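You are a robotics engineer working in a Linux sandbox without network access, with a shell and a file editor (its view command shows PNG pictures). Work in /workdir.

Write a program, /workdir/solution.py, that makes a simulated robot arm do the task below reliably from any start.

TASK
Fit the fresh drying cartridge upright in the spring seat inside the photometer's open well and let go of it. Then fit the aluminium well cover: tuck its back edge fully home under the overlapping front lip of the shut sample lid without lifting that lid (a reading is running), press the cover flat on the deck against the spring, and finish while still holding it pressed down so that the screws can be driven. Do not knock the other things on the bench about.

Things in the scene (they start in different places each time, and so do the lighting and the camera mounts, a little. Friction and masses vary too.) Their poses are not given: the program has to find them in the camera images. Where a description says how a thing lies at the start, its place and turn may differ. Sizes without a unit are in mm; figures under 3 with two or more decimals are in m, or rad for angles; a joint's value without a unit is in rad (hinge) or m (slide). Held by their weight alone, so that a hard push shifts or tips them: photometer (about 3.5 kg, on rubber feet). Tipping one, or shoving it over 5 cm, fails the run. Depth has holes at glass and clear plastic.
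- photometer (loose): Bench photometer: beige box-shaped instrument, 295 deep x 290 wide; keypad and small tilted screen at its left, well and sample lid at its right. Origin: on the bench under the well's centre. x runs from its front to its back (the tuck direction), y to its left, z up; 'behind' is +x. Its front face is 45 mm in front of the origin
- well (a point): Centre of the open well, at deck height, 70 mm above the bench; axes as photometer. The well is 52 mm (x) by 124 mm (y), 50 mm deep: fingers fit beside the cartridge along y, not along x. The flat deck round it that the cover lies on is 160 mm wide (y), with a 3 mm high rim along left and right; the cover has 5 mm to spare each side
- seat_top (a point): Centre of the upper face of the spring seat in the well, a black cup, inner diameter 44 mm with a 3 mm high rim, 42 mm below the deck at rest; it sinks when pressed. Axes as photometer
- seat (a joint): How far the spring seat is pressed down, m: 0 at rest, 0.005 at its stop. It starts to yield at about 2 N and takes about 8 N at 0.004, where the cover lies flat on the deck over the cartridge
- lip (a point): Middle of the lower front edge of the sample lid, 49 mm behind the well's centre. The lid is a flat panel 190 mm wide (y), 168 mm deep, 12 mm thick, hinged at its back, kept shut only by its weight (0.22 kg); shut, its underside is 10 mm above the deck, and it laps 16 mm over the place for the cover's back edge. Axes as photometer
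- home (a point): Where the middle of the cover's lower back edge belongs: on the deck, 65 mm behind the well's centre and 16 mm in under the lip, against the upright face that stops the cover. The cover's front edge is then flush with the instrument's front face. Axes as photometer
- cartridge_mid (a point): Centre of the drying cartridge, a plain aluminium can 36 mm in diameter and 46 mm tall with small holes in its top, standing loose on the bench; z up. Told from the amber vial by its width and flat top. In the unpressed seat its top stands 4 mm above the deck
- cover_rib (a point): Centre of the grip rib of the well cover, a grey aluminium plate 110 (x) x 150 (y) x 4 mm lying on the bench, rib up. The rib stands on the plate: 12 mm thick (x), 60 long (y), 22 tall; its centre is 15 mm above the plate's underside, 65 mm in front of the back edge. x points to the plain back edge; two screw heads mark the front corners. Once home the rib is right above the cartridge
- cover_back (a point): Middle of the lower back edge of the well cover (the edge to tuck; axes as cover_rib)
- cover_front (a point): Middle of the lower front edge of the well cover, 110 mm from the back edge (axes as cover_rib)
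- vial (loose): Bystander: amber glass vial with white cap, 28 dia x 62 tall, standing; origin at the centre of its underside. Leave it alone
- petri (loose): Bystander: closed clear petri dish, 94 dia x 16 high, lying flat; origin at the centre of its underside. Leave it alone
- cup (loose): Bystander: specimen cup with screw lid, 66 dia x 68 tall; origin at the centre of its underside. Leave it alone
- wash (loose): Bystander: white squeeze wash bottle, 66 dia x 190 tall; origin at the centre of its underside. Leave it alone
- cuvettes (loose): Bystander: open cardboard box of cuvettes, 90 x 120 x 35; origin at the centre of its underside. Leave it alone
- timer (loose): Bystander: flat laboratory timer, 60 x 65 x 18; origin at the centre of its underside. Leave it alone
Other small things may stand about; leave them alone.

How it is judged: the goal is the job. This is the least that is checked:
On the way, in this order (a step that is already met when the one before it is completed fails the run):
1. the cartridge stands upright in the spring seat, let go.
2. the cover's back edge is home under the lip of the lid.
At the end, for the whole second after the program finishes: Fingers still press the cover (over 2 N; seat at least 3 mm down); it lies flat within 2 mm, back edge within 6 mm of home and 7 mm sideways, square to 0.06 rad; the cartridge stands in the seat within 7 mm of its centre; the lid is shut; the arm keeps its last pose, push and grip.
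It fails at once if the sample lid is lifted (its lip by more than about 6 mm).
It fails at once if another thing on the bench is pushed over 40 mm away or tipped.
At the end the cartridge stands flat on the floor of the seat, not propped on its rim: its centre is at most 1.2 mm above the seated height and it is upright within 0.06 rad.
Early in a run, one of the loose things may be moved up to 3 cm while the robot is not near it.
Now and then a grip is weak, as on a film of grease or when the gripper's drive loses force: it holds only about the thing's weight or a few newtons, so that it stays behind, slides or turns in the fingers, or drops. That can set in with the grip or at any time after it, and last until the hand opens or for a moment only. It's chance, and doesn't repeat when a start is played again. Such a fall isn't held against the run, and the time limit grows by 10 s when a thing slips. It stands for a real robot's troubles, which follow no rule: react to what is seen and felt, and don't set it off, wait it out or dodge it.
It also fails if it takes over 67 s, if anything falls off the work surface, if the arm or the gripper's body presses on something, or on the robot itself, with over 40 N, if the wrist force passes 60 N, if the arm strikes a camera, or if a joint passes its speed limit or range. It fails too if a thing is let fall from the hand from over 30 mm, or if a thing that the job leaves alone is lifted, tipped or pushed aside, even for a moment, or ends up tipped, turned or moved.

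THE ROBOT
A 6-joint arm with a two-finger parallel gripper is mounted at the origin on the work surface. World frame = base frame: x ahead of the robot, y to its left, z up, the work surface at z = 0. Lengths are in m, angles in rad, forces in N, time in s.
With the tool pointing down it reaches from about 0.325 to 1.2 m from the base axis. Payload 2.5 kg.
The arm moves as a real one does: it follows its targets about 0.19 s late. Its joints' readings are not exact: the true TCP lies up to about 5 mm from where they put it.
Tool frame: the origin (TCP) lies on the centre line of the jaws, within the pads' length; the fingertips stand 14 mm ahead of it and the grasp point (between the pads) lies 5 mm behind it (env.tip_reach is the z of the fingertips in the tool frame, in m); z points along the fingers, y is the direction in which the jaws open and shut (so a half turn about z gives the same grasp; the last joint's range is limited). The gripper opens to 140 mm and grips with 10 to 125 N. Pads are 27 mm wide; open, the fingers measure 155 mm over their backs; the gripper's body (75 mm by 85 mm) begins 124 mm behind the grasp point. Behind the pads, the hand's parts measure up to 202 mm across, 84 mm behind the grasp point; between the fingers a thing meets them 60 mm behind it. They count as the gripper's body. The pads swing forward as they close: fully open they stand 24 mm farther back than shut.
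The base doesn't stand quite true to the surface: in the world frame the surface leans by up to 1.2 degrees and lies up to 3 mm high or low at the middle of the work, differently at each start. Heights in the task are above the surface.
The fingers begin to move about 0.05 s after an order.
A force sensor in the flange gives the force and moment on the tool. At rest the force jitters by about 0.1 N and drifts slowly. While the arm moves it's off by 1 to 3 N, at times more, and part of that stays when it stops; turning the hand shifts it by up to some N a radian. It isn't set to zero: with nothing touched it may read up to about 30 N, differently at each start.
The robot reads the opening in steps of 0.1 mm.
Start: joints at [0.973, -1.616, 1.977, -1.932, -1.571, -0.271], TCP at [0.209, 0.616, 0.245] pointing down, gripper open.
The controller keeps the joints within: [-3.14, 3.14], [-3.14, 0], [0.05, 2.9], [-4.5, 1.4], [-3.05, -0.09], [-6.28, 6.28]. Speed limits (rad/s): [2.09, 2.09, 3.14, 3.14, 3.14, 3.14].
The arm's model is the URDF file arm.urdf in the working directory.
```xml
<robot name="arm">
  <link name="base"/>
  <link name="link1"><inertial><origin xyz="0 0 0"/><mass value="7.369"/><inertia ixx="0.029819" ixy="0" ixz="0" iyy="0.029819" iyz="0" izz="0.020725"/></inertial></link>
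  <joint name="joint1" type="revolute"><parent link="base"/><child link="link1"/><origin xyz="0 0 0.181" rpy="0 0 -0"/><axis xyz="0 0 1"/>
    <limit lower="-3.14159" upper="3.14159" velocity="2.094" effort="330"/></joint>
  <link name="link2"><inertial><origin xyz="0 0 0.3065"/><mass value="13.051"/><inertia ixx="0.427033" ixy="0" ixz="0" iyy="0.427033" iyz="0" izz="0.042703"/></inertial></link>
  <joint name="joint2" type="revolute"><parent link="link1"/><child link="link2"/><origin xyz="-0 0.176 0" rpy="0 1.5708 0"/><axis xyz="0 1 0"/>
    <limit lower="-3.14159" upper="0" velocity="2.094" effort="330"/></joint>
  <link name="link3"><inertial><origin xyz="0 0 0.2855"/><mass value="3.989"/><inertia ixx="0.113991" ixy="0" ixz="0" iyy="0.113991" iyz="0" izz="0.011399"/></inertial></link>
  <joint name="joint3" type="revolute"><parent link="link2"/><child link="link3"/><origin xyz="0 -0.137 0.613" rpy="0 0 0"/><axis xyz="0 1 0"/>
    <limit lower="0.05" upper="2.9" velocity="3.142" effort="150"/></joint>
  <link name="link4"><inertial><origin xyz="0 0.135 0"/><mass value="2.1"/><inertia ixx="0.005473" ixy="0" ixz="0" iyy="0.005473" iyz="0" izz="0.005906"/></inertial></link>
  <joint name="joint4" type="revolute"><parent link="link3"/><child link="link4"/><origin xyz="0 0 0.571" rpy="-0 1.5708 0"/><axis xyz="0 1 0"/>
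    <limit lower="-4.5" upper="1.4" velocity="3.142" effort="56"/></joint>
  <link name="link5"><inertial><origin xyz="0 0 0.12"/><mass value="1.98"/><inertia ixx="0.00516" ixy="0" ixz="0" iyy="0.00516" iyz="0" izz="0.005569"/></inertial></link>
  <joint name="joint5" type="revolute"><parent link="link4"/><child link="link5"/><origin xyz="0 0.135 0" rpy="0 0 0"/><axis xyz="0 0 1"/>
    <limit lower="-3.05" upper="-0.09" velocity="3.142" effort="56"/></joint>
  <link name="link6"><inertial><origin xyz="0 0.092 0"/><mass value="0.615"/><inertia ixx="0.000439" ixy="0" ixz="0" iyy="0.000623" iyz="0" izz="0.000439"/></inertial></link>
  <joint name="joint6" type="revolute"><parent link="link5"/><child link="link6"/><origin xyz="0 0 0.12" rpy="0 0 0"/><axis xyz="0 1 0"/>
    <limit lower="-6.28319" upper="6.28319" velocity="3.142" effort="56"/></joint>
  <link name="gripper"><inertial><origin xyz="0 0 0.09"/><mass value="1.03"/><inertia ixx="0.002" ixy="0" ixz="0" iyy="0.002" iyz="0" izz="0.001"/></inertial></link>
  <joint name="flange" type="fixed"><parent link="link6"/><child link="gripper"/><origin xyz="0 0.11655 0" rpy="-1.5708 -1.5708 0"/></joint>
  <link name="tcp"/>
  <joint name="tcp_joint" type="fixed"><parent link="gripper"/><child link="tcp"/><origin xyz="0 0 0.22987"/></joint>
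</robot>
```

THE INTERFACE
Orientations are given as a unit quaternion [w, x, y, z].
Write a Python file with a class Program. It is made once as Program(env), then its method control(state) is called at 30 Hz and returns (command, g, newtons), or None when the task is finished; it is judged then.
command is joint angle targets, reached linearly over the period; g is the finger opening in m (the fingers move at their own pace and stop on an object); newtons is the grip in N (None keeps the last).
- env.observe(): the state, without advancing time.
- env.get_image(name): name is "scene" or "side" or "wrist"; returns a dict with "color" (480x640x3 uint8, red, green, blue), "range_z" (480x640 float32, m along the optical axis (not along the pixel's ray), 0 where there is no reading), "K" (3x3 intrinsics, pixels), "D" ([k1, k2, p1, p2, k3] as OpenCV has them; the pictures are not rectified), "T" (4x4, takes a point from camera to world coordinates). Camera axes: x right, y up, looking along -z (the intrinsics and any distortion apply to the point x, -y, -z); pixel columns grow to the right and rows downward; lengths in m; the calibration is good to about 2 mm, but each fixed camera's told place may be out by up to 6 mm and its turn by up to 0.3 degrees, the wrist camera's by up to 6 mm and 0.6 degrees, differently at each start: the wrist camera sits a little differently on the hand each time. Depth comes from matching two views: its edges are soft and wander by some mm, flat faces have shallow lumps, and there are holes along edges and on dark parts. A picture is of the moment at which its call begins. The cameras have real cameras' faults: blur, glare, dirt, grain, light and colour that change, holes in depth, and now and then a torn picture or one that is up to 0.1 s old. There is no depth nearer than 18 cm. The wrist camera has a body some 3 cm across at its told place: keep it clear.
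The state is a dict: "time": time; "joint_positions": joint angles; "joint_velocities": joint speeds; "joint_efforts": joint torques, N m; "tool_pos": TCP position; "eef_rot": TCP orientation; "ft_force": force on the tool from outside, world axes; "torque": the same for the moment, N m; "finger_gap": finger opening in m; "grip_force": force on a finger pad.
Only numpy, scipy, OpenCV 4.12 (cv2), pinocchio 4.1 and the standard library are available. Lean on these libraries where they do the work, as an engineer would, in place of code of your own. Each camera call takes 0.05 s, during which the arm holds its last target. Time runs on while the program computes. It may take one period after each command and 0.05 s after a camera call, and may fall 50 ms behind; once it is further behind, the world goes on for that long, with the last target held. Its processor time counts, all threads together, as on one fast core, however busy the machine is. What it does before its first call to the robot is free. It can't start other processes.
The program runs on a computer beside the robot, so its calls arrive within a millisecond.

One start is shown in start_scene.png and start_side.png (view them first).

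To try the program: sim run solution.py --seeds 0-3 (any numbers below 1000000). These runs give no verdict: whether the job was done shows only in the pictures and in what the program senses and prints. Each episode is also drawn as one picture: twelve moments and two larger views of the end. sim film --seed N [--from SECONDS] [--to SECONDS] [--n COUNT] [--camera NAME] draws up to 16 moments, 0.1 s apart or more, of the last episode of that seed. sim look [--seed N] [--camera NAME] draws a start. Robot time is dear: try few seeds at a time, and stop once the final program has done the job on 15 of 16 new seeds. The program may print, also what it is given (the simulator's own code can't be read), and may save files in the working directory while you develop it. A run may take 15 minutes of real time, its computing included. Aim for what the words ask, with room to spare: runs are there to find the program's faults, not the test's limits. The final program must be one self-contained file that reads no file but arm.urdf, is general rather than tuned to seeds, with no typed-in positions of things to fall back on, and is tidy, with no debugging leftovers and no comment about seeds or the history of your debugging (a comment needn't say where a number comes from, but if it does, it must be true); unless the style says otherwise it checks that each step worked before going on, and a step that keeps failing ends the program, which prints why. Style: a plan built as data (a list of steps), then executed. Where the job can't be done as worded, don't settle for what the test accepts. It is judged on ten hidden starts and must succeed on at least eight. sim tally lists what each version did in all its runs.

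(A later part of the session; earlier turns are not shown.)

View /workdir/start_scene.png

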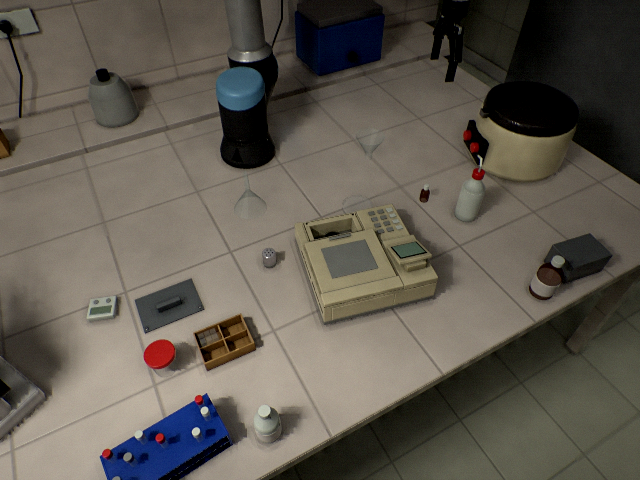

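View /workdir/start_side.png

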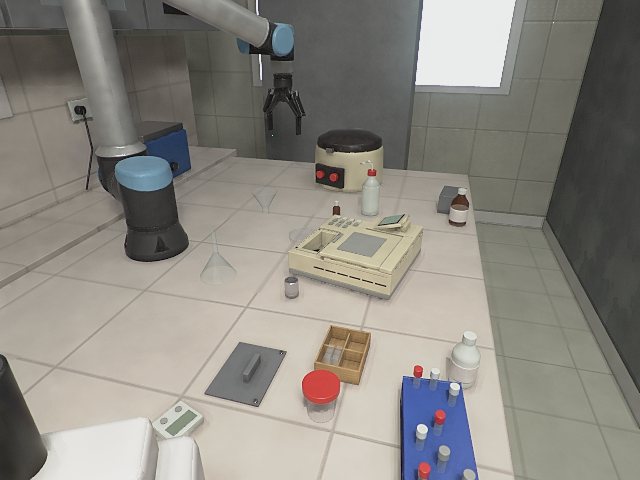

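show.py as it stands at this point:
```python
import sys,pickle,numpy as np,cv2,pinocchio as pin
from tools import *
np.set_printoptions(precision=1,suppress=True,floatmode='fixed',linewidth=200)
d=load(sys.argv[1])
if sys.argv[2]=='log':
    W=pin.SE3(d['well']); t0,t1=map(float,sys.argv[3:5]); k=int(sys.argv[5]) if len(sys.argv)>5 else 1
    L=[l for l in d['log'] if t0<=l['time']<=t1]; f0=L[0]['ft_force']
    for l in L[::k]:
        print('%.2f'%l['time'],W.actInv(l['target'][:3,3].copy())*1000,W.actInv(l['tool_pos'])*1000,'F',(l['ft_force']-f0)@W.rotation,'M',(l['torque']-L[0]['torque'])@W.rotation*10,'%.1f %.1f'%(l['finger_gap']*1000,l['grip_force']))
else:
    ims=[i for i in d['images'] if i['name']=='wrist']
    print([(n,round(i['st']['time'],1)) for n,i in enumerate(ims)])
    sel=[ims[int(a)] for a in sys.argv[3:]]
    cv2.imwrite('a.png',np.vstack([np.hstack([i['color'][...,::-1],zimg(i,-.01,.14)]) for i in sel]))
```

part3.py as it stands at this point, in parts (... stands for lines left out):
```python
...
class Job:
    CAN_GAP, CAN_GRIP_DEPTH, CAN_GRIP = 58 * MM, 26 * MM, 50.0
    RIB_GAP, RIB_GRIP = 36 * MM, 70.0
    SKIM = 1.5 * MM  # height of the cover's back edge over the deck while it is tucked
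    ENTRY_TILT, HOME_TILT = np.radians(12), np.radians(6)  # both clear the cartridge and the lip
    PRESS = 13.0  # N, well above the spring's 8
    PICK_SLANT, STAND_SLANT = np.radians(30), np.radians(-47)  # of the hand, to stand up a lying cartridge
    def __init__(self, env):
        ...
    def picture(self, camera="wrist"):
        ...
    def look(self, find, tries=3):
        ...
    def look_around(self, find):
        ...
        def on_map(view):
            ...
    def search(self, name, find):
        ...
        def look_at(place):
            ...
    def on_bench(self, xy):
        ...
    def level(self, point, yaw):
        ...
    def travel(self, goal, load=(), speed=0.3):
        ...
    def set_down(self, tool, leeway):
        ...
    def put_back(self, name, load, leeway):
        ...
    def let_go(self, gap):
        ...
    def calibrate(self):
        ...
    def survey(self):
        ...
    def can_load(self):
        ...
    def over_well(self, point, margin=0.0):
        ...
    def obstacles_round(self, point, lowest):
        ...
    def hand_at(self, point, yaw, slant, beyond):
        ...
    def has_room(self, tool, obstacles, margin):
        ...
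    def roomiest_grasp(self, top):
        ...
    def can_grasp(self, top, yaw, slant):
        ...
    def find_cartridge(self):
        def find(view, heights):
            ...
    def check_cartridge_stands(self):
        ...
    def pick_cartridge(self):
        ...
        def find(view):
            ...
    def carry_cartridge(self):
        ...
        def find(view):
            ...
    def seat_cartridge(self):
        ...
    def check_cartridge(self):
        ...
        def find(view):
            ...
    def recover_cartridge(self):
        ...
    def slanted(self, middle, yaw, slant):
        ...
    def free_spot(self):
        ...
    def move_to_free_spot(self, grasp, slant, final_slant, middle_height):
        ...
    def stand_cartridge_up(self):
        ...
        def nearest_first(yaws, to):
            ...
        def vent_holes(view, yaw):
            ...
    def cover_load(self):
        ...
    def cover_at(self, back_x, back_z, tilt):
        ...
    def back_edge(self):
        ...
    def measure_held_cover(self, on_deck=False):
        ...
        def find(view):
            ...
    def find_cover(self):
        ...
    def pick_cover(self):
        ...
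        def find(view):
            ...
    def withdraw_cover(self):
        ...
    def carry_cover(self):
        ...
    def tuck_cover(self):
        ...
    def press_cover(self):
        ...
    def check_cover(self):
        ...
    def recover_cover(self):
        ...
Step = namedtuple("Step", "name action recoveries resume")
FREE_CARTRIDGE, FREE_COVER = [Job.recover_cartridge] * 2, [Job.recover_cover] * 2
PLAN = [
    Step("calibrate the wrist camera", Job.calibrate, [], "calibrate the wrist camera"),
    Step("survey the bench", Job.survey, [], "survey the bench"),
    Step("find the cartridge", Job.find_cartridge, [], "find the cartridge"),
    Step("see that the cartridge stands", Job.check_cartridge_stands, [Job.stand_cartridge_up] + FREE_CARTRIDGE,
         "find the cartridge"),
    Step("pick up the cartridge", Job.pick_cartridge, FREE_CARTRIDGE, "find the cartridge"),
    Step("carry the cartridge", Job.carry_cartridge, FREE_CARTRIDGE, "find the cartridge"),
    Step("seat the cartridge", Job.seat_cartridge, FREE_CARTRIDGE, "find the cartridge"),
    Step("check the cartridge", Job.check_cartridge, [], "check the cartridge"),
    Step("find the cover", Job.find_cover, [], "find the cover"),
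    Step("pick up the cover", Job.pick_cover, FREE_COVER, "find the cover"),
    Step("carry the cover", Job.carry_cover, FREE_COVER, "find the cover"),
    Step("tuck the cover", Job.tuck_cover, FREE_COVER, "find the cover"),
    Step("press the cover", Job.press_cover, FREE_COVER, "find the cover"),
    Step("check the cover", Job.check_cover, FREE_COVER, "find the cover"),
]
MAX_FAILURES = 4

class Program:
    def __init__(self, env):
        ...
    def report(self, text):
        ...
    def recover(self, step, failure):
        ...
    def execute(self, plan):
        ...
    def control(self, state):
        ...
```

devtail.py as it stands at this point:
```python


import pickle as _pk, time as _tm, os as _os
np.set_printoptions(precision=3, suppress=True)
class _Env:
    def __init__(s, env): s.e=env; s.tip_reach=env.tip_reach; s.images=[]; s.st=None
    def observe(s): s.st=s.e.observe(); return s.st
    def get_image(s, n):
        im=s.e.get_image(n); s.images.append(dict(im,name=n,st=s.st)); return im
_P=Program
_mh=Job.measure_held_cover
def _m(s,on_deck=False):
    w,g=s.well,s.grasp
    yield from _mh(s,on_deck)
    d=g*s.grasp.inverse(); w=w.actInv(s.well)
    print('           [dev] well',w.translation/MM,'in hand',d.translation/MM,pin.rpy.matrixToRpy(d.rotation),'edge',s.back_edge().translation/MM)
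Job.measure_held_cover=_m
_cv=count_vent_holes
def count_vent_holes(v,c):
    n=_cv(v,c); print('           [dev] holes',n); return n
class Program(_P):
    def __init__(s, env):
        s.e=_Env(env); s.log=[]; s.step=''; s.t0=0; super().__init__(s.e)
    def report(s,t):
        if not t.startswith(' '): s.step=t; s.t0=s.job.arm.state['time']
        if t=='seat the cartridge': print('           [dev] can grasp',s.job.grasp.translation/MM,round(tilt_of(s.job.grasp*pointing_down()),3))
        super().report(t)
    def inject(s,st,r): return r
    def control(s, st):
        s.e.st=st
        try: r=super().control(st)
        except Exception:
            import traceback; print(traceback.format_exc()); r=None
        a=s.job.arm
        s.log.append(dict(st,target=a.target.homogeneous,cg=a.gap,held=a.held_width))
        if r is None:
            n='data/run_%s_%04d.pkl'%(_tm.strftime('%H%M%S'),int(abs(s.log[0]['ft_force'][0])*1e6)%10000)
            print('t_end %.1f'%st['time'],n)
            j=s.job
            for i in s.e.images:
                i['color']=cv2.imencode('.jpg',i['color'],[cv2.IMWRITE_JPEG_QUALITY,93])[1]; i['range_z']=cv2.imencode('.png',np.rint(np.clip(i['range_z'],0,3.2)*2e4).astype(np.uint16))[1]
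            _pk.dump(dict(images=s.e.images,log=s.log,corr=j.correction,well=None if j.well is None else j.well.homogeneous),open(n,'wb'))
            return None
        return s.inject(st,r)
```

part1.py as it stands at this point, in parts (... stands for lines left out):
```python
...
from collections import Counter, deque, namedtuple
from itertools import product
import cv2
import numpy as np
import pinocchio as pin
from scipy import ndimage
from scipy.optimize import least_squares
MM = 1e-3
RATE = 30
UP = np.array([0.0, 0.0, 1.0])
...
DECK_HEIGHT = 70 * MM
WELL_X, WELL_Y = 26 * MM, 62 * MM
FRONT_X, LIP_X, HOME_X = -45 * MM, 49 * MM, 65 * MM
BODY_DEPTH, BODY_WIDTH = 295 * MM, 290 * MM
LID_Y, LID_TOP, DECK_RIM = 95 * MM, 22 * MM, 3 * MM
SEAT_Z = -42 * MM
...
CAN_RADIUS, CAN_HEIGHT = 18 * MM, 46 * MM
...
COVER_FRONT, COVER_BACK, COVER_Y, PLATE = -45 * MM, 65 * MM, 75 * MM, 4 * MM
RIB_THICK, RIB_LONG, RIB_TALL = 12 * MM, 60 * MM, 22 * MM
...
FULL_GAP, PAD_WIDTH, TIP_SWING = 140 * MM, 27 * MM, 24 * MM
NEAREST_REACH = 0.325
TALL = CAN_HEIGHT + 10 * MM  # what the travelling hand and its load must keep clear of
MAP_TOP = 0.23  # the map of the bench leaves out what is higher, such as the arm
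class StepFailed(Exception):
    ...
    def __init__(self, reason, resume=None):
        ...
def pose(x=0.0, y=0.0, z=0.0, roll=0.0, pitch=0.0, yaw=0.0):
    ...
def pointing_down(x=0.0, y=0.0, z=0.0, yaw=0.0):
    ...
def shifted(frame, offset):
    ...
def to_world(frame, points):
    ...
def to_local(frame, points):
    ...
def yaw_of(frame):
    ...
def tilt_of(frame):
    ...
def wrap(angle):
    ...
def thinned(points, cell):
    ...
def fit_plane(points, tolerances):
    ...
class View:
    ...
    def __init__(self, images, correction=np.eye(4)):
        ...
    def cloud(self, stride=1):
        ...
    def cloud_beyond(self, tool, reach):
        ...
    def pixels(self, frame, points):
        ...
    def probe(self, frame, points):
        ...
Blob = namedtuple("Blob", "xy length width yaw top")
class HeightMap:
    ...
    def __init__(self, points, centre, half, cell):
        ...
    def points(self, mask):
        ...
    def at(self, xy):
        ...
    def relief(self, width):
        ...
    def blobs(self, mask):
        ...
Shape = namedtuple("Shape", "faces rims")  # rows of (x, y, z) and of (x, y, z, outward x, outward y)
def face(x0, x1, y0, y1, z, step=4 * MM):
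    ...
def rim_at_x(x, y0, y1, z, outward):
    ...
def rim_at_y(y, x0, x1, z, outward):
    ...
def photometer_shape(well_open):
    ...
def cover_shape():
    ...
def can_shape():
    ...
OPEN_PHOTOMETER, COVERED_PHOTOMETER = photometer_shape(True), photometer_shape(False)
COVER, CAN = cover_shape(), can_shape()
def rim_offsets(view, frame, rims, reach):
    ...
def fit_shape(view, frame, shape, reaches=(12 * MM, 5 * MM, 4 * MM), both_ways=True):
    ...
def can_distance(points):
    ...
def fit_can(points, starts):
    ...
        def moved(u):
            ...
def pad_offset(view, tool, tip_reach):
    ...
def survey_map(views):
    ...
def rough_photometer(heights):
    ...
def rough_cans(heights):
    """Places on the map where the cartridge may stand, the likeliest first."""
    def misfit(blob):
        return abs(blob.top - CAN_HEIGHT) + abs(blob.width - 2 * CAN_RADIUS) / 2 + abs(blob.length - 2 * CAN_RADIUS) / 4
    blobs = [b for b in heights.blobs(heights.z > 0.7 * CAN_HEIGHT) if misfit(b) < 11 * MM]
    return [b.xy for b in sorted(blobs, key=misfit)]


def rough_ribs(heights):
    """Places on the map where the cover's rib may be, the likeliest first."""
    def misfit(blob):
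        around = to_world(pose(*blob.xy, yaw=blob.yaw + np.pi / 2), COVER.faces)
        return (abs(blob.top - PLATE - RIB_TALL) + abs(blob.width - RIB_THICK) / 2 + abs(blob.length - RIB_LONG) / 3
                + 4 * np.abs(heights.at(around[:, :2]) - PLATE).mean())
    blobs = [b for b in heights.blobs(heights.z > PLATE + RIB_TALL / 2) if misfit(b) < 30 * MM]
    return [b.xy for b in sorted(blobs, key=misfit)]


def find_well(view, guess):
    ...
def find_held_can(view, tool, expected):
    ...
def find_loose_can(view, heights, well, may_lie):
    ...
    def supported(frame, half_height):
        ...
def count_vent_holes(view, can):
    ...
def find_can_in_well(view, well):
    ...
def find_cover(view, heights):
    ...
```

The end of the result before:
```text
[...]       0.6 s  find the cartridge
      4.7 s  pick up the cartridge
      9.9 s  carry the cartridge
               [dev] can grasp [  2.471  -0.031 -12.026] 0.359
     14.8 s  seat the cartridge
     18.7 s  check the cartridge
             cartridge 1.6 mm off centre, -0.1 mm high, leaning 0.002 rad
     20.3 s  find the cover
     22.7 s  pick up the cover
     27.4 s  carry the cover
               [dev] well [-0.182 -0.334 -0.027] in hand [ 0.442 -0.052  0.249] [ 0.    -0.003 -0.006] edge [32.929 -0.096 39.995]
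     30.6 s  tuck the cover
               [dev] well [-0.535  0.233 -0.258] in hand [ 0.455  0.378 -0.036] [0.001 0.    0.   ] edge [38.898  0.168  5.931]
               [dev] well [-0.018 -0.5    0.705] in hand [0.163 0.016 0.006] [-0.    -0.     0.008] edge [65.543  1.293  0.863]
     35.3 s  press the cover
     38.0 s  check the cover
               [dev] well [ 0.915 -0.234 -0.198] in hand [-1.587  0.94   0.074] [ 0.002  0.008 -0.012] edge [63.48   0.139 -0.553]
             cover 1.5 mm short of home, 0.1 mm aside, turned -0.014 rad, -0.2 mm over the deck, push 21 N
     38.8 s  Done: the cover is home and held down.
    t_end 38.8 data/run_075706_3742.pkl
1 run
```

```bash
cd /workdir; sim film --seed 8 --from 6.5 --to 18.5 --n 16 --camera side; sim film --seed 8 --from 7 --to 12 --n 12 --camera wrist; ls -t pics | head -3
```

```text
picture: /workdir/pics/part_0_8.png
picture: /workdir/pics/part_1_8.png
part_1_8.png
part_0_8.png
film_19_8.png
```

View /workdir/pics/part_0_8.png

View /workdir/pics/part_1_8.png

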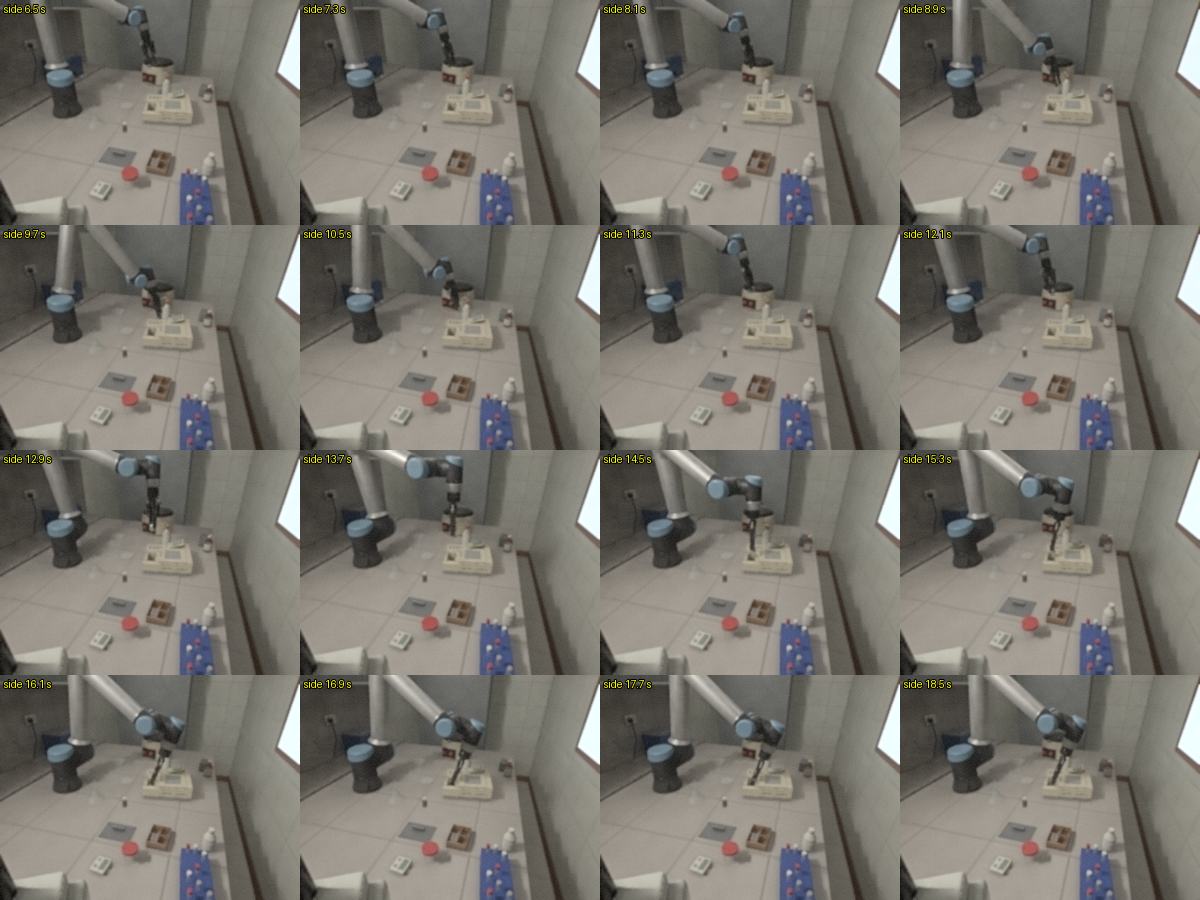

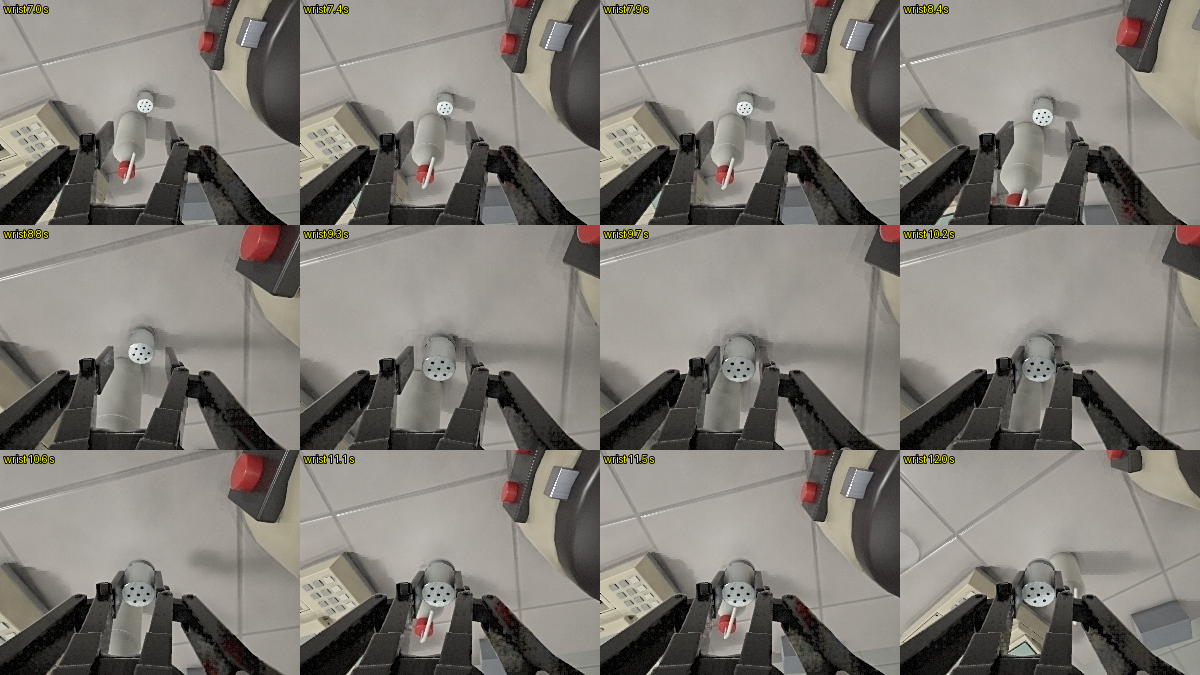

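```bash
cd /workdir; sed -i 's/if misfit(b) < 11 \* MM\]/if misfit(b) < 13 * MM]/; s/if misfit(b) < 30 \* MM\]/if misfit(b) < 34 * MM]/' part1.py
cat > inj.sh <<'E'
# usage: inj.sh seed step delay ticks gap
cat > inj_$1.py <<F
def _inj(s,st,r):
    if not hasattr(s,'n'): s.n=0
    if s.step=='$2' and st['time']-s.t0>$3 and s.n<$4:
        s.n+=1
        if s.n==1: print('           [dev] INJECT at',st['time'],st['tool_pos'])
        return r[0],$5,r[2]
    return r
Program.inject=_inj
F
cat part1.py part2.py part3.py devtail.py inj_$1.py > dev_$1.py; sim run dev_$1.py --seeds $1 | grep -v -E '^ +[0-9.]+ s  (calib|survey|see that)|printed:|dev\] well'
E
(bash inj.sh 11 "carry the cartridge" 1.3 8 0.05 > o1 &  bash inj.sh 12 "carry the cover" 1.7 8 0.03 > o2 & bash inj.sh 13 "seat the cartridge" 0.1 8 0.05 > o3 & wait); cat o1 o2 o3
```

```text
seed 11: ran (62.7 s, 0.73 s of it while the program computed)
  peaks (forces smoothed over 0.04 s; joint_speed as a share of its limit): {'wrist_N': 19.43, 'joint_speed': 0.75}
      0.8 s  find the cartridge
      6.3 s  pick up the cartridge
     10.2 s  carry the cartridge
               [dev] INJECT at 11.4833 [0.466 0.31  0.147]
     11.9 s    failed: the thing slipped out of the fingers
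     13.0 s  find the cartridge
               [dev] holes 0
               [dev] holes 0
     16.1 s    failed: the cartridge lies on its side
               [dev] holes 7
     27.7 s  find the cartridge
               [dev] holes 7
     30.4 s  pick up the cartridge
     34.2 s  carry the cartridge
               [dev] can grasp [  0.55    0.514 -11.705] 0.007
     37.7 s  seat the cartridge
     41.6 s  check the cartridge
             cartridge 1.1 mm off centre, -0.1 mm high, leaning 0.009 rad
     43.0 s  find the cover
     45.2 s  pick up the cover
     50.3 s  carry the cover
     52.9 s  tuck the cover
     57.6 s  press the cover
     60.3 s  check the cover
             cover 0.8 mm short of home, 0.6 mm aside, turned -0.001 rad, -0.1 mm over the deck, push 19 N
     61.0 s  Done: the cover is home and held down.
    t_end 61.0 data/run_075929_7595.pkl
seed 11 drawn, picture: /workdir/pics/film_22_11.png
1 run
seed 12: ran (50.7 s, 0.48 s of it while the program computed)
  peaks (forces smoothed over 0.04 s; joint_speed as a share of its limit): {'wrist_N': 19.38, 'joint_speed': 0.73}
      0.7 s  find the cartridge
      2.7 s  pick up the cartridge
      6.6 s  carry the cartridge
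               [dev] can grasp [  0.458  -0.111 -11.074] 0.001
      9.9 s  seat the cartridge
     13.9 s  check the cartridge
             cartridge 2.0 mm off centre, -0.1 mm high, leaning 0.002 rad
     15.3 s  find the cover
     17.9 s  pick up the cover
     24.0 s  carry the cover
               [dev] INJECT at 25.75 [ 0.562 -0.16   0.132]
     26.2 s    failed: the thing slipped out of the fingers
     27.2 s  find the cover
     31.7 s  pick up the cover
     38.5 s  carry the cover
     41.0 s  tuck the cover
     45.7 s  press the cover
     48.4 s  check the cover
             cover 0.7 mm short of home, 0.8 mm aside, turned -0.004 rad, -0.1 mm over the deck, push 19 N
     49.2 s  Done: the cover is home and held down.
    t_end 49.2 data/run_075906_5479.pkl
seed 12 drawn, picture: /workdir/pics/film_20_12.png
1 run
seed 13: stopped at 15.12 s: the force at the wrist passed 60 N (15.12 s, 0.27 s of it while the program computed)
  peaks (forces smoothed over 0.04 s; joint_speed as a share of its limit): {'wrist_N': 60.13, 'joint_speed': 0.72}
      0.7 s  find the cartridge
      3.7 s  pick up the cartridge
      7.2 s  carry the cartridge
               [dev] can grasp [  0.759  -0.392 -11.263] 0.01
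      9.5 s  seat the cartridge
               [dev] INJECT at 9.5667 [0.573 0.086 0.144]
     10.0 s    failed: the thing slipped out of the fingers
     11.1 s  check the cartridge
             cartridge 48.6 mm off centre, -4.1 mm high, leaning 0.564 rad
     12.6 s    failed: the cartridge does not stand flat in the seat
     12.6 s  pick up the cartridge
seed 13 drawn, picture: /workdir/pics/film_21_13.png
1 run
```

View /workdir/pics/film_22_11.png

View /workdir/pics/film_20_12.png

```bash
cd /workdir; sim film --seed 13 --from 9.5 --to 15.1 --n 16 --camera wrist; python3 show.py data/run_075929_7595.pkl im 3 6 9 12| cut -c1-500
```

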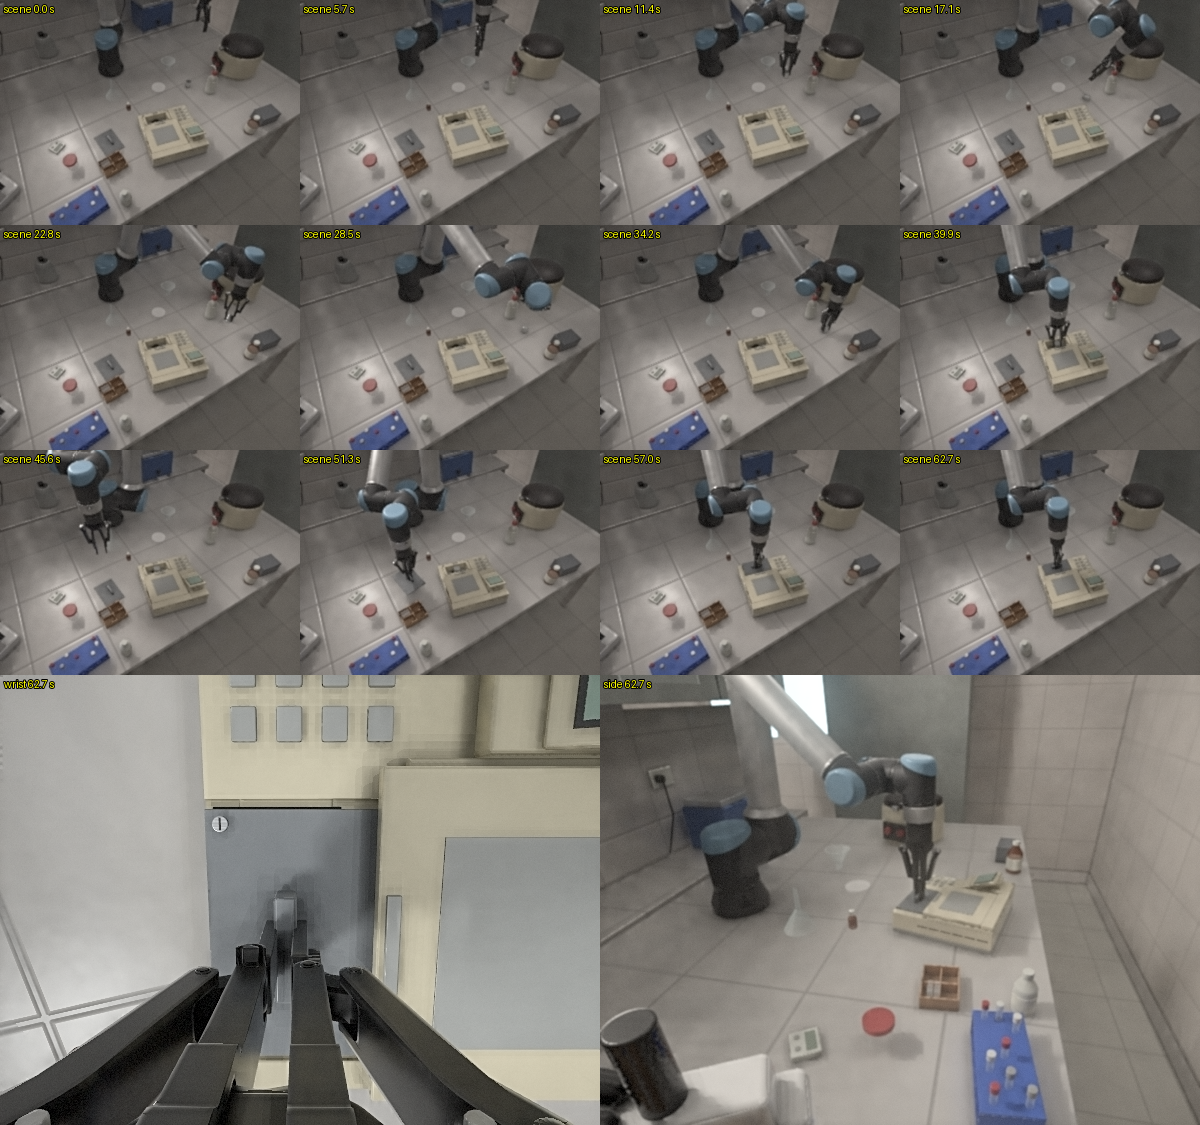

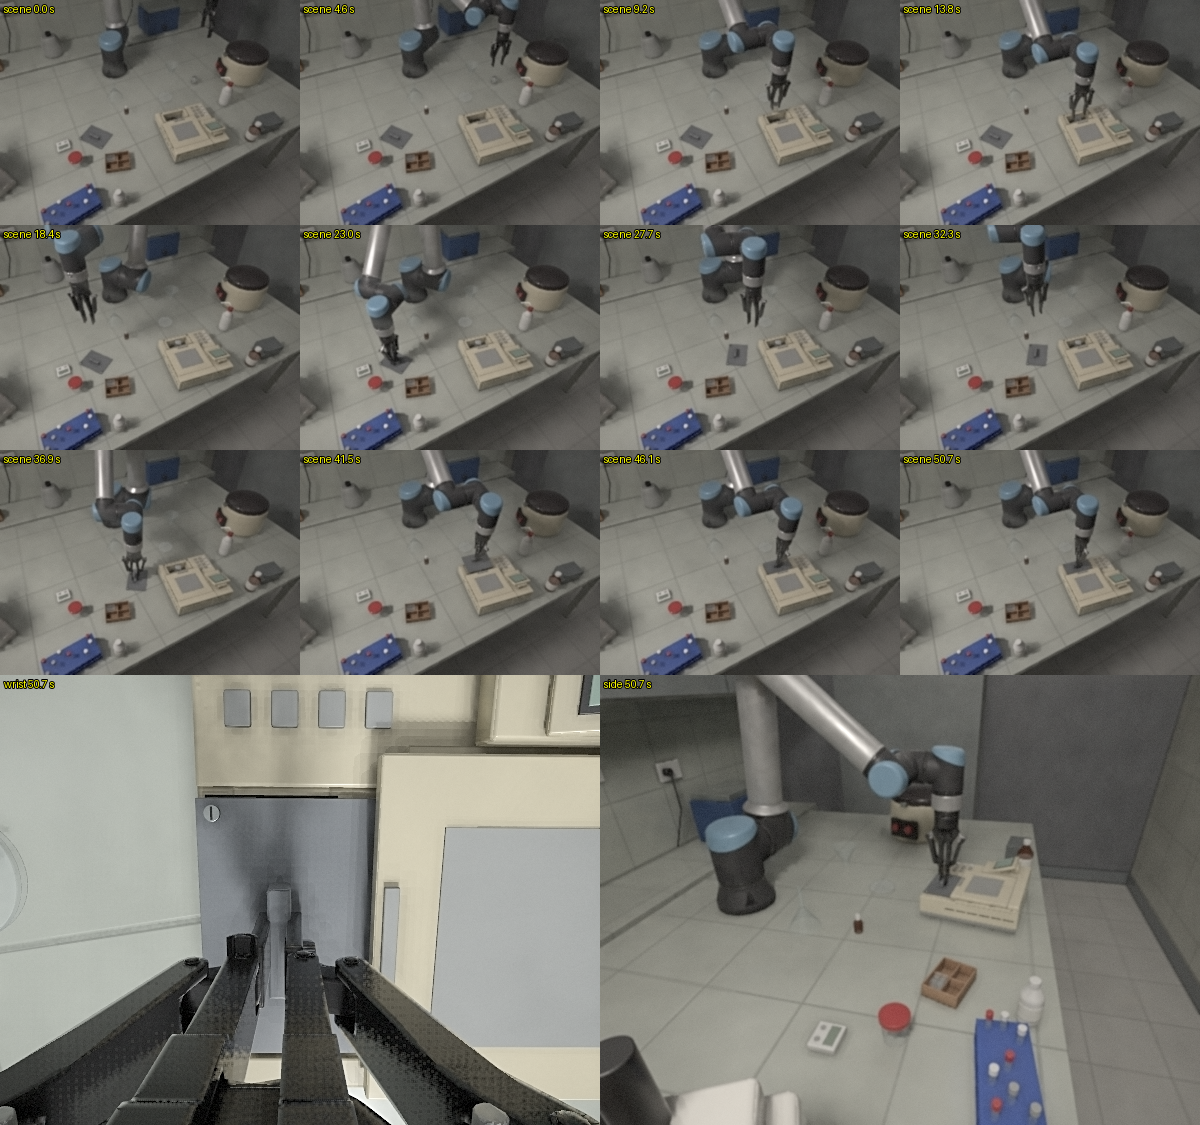

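```text
picture: /workdir/pics/part_2_13.png
[(0, 0.0), (1, 0.1), (2, 0.2), (3, 4.0), (4, 4.0), (5, 4.0), (6, 4.1), (7, 4.1), (8, 4.1), (9, 6.1), (10, 6.1), (11, 6.1), (12, 8.2), (13, 8.2), (14, 8.2), (15, 14.6), (16, 14.6), (17, 14.6), (18, 15.9), (19, 15.9), (20, 15.9), (21, 17.9), (22, 17.9), (23, 17.9), (24, 30.2), (25, 30.2), (26, 30.2), (27, 32.2), (28, 32.2), (29, 32.2), (30, 37.5), (31, 37.5), (32, 37.5), (33, 42.8), (34, 42.8), (35, 42.8), (36, 45.0), (37, 45.0), (38, 45.0), (39, 47.1), (40, 47.1), (41, 47.1), (42, 52.7), (43, 52.
```

View /workdir/pics/part_2_13.png

View /workdir/a.png

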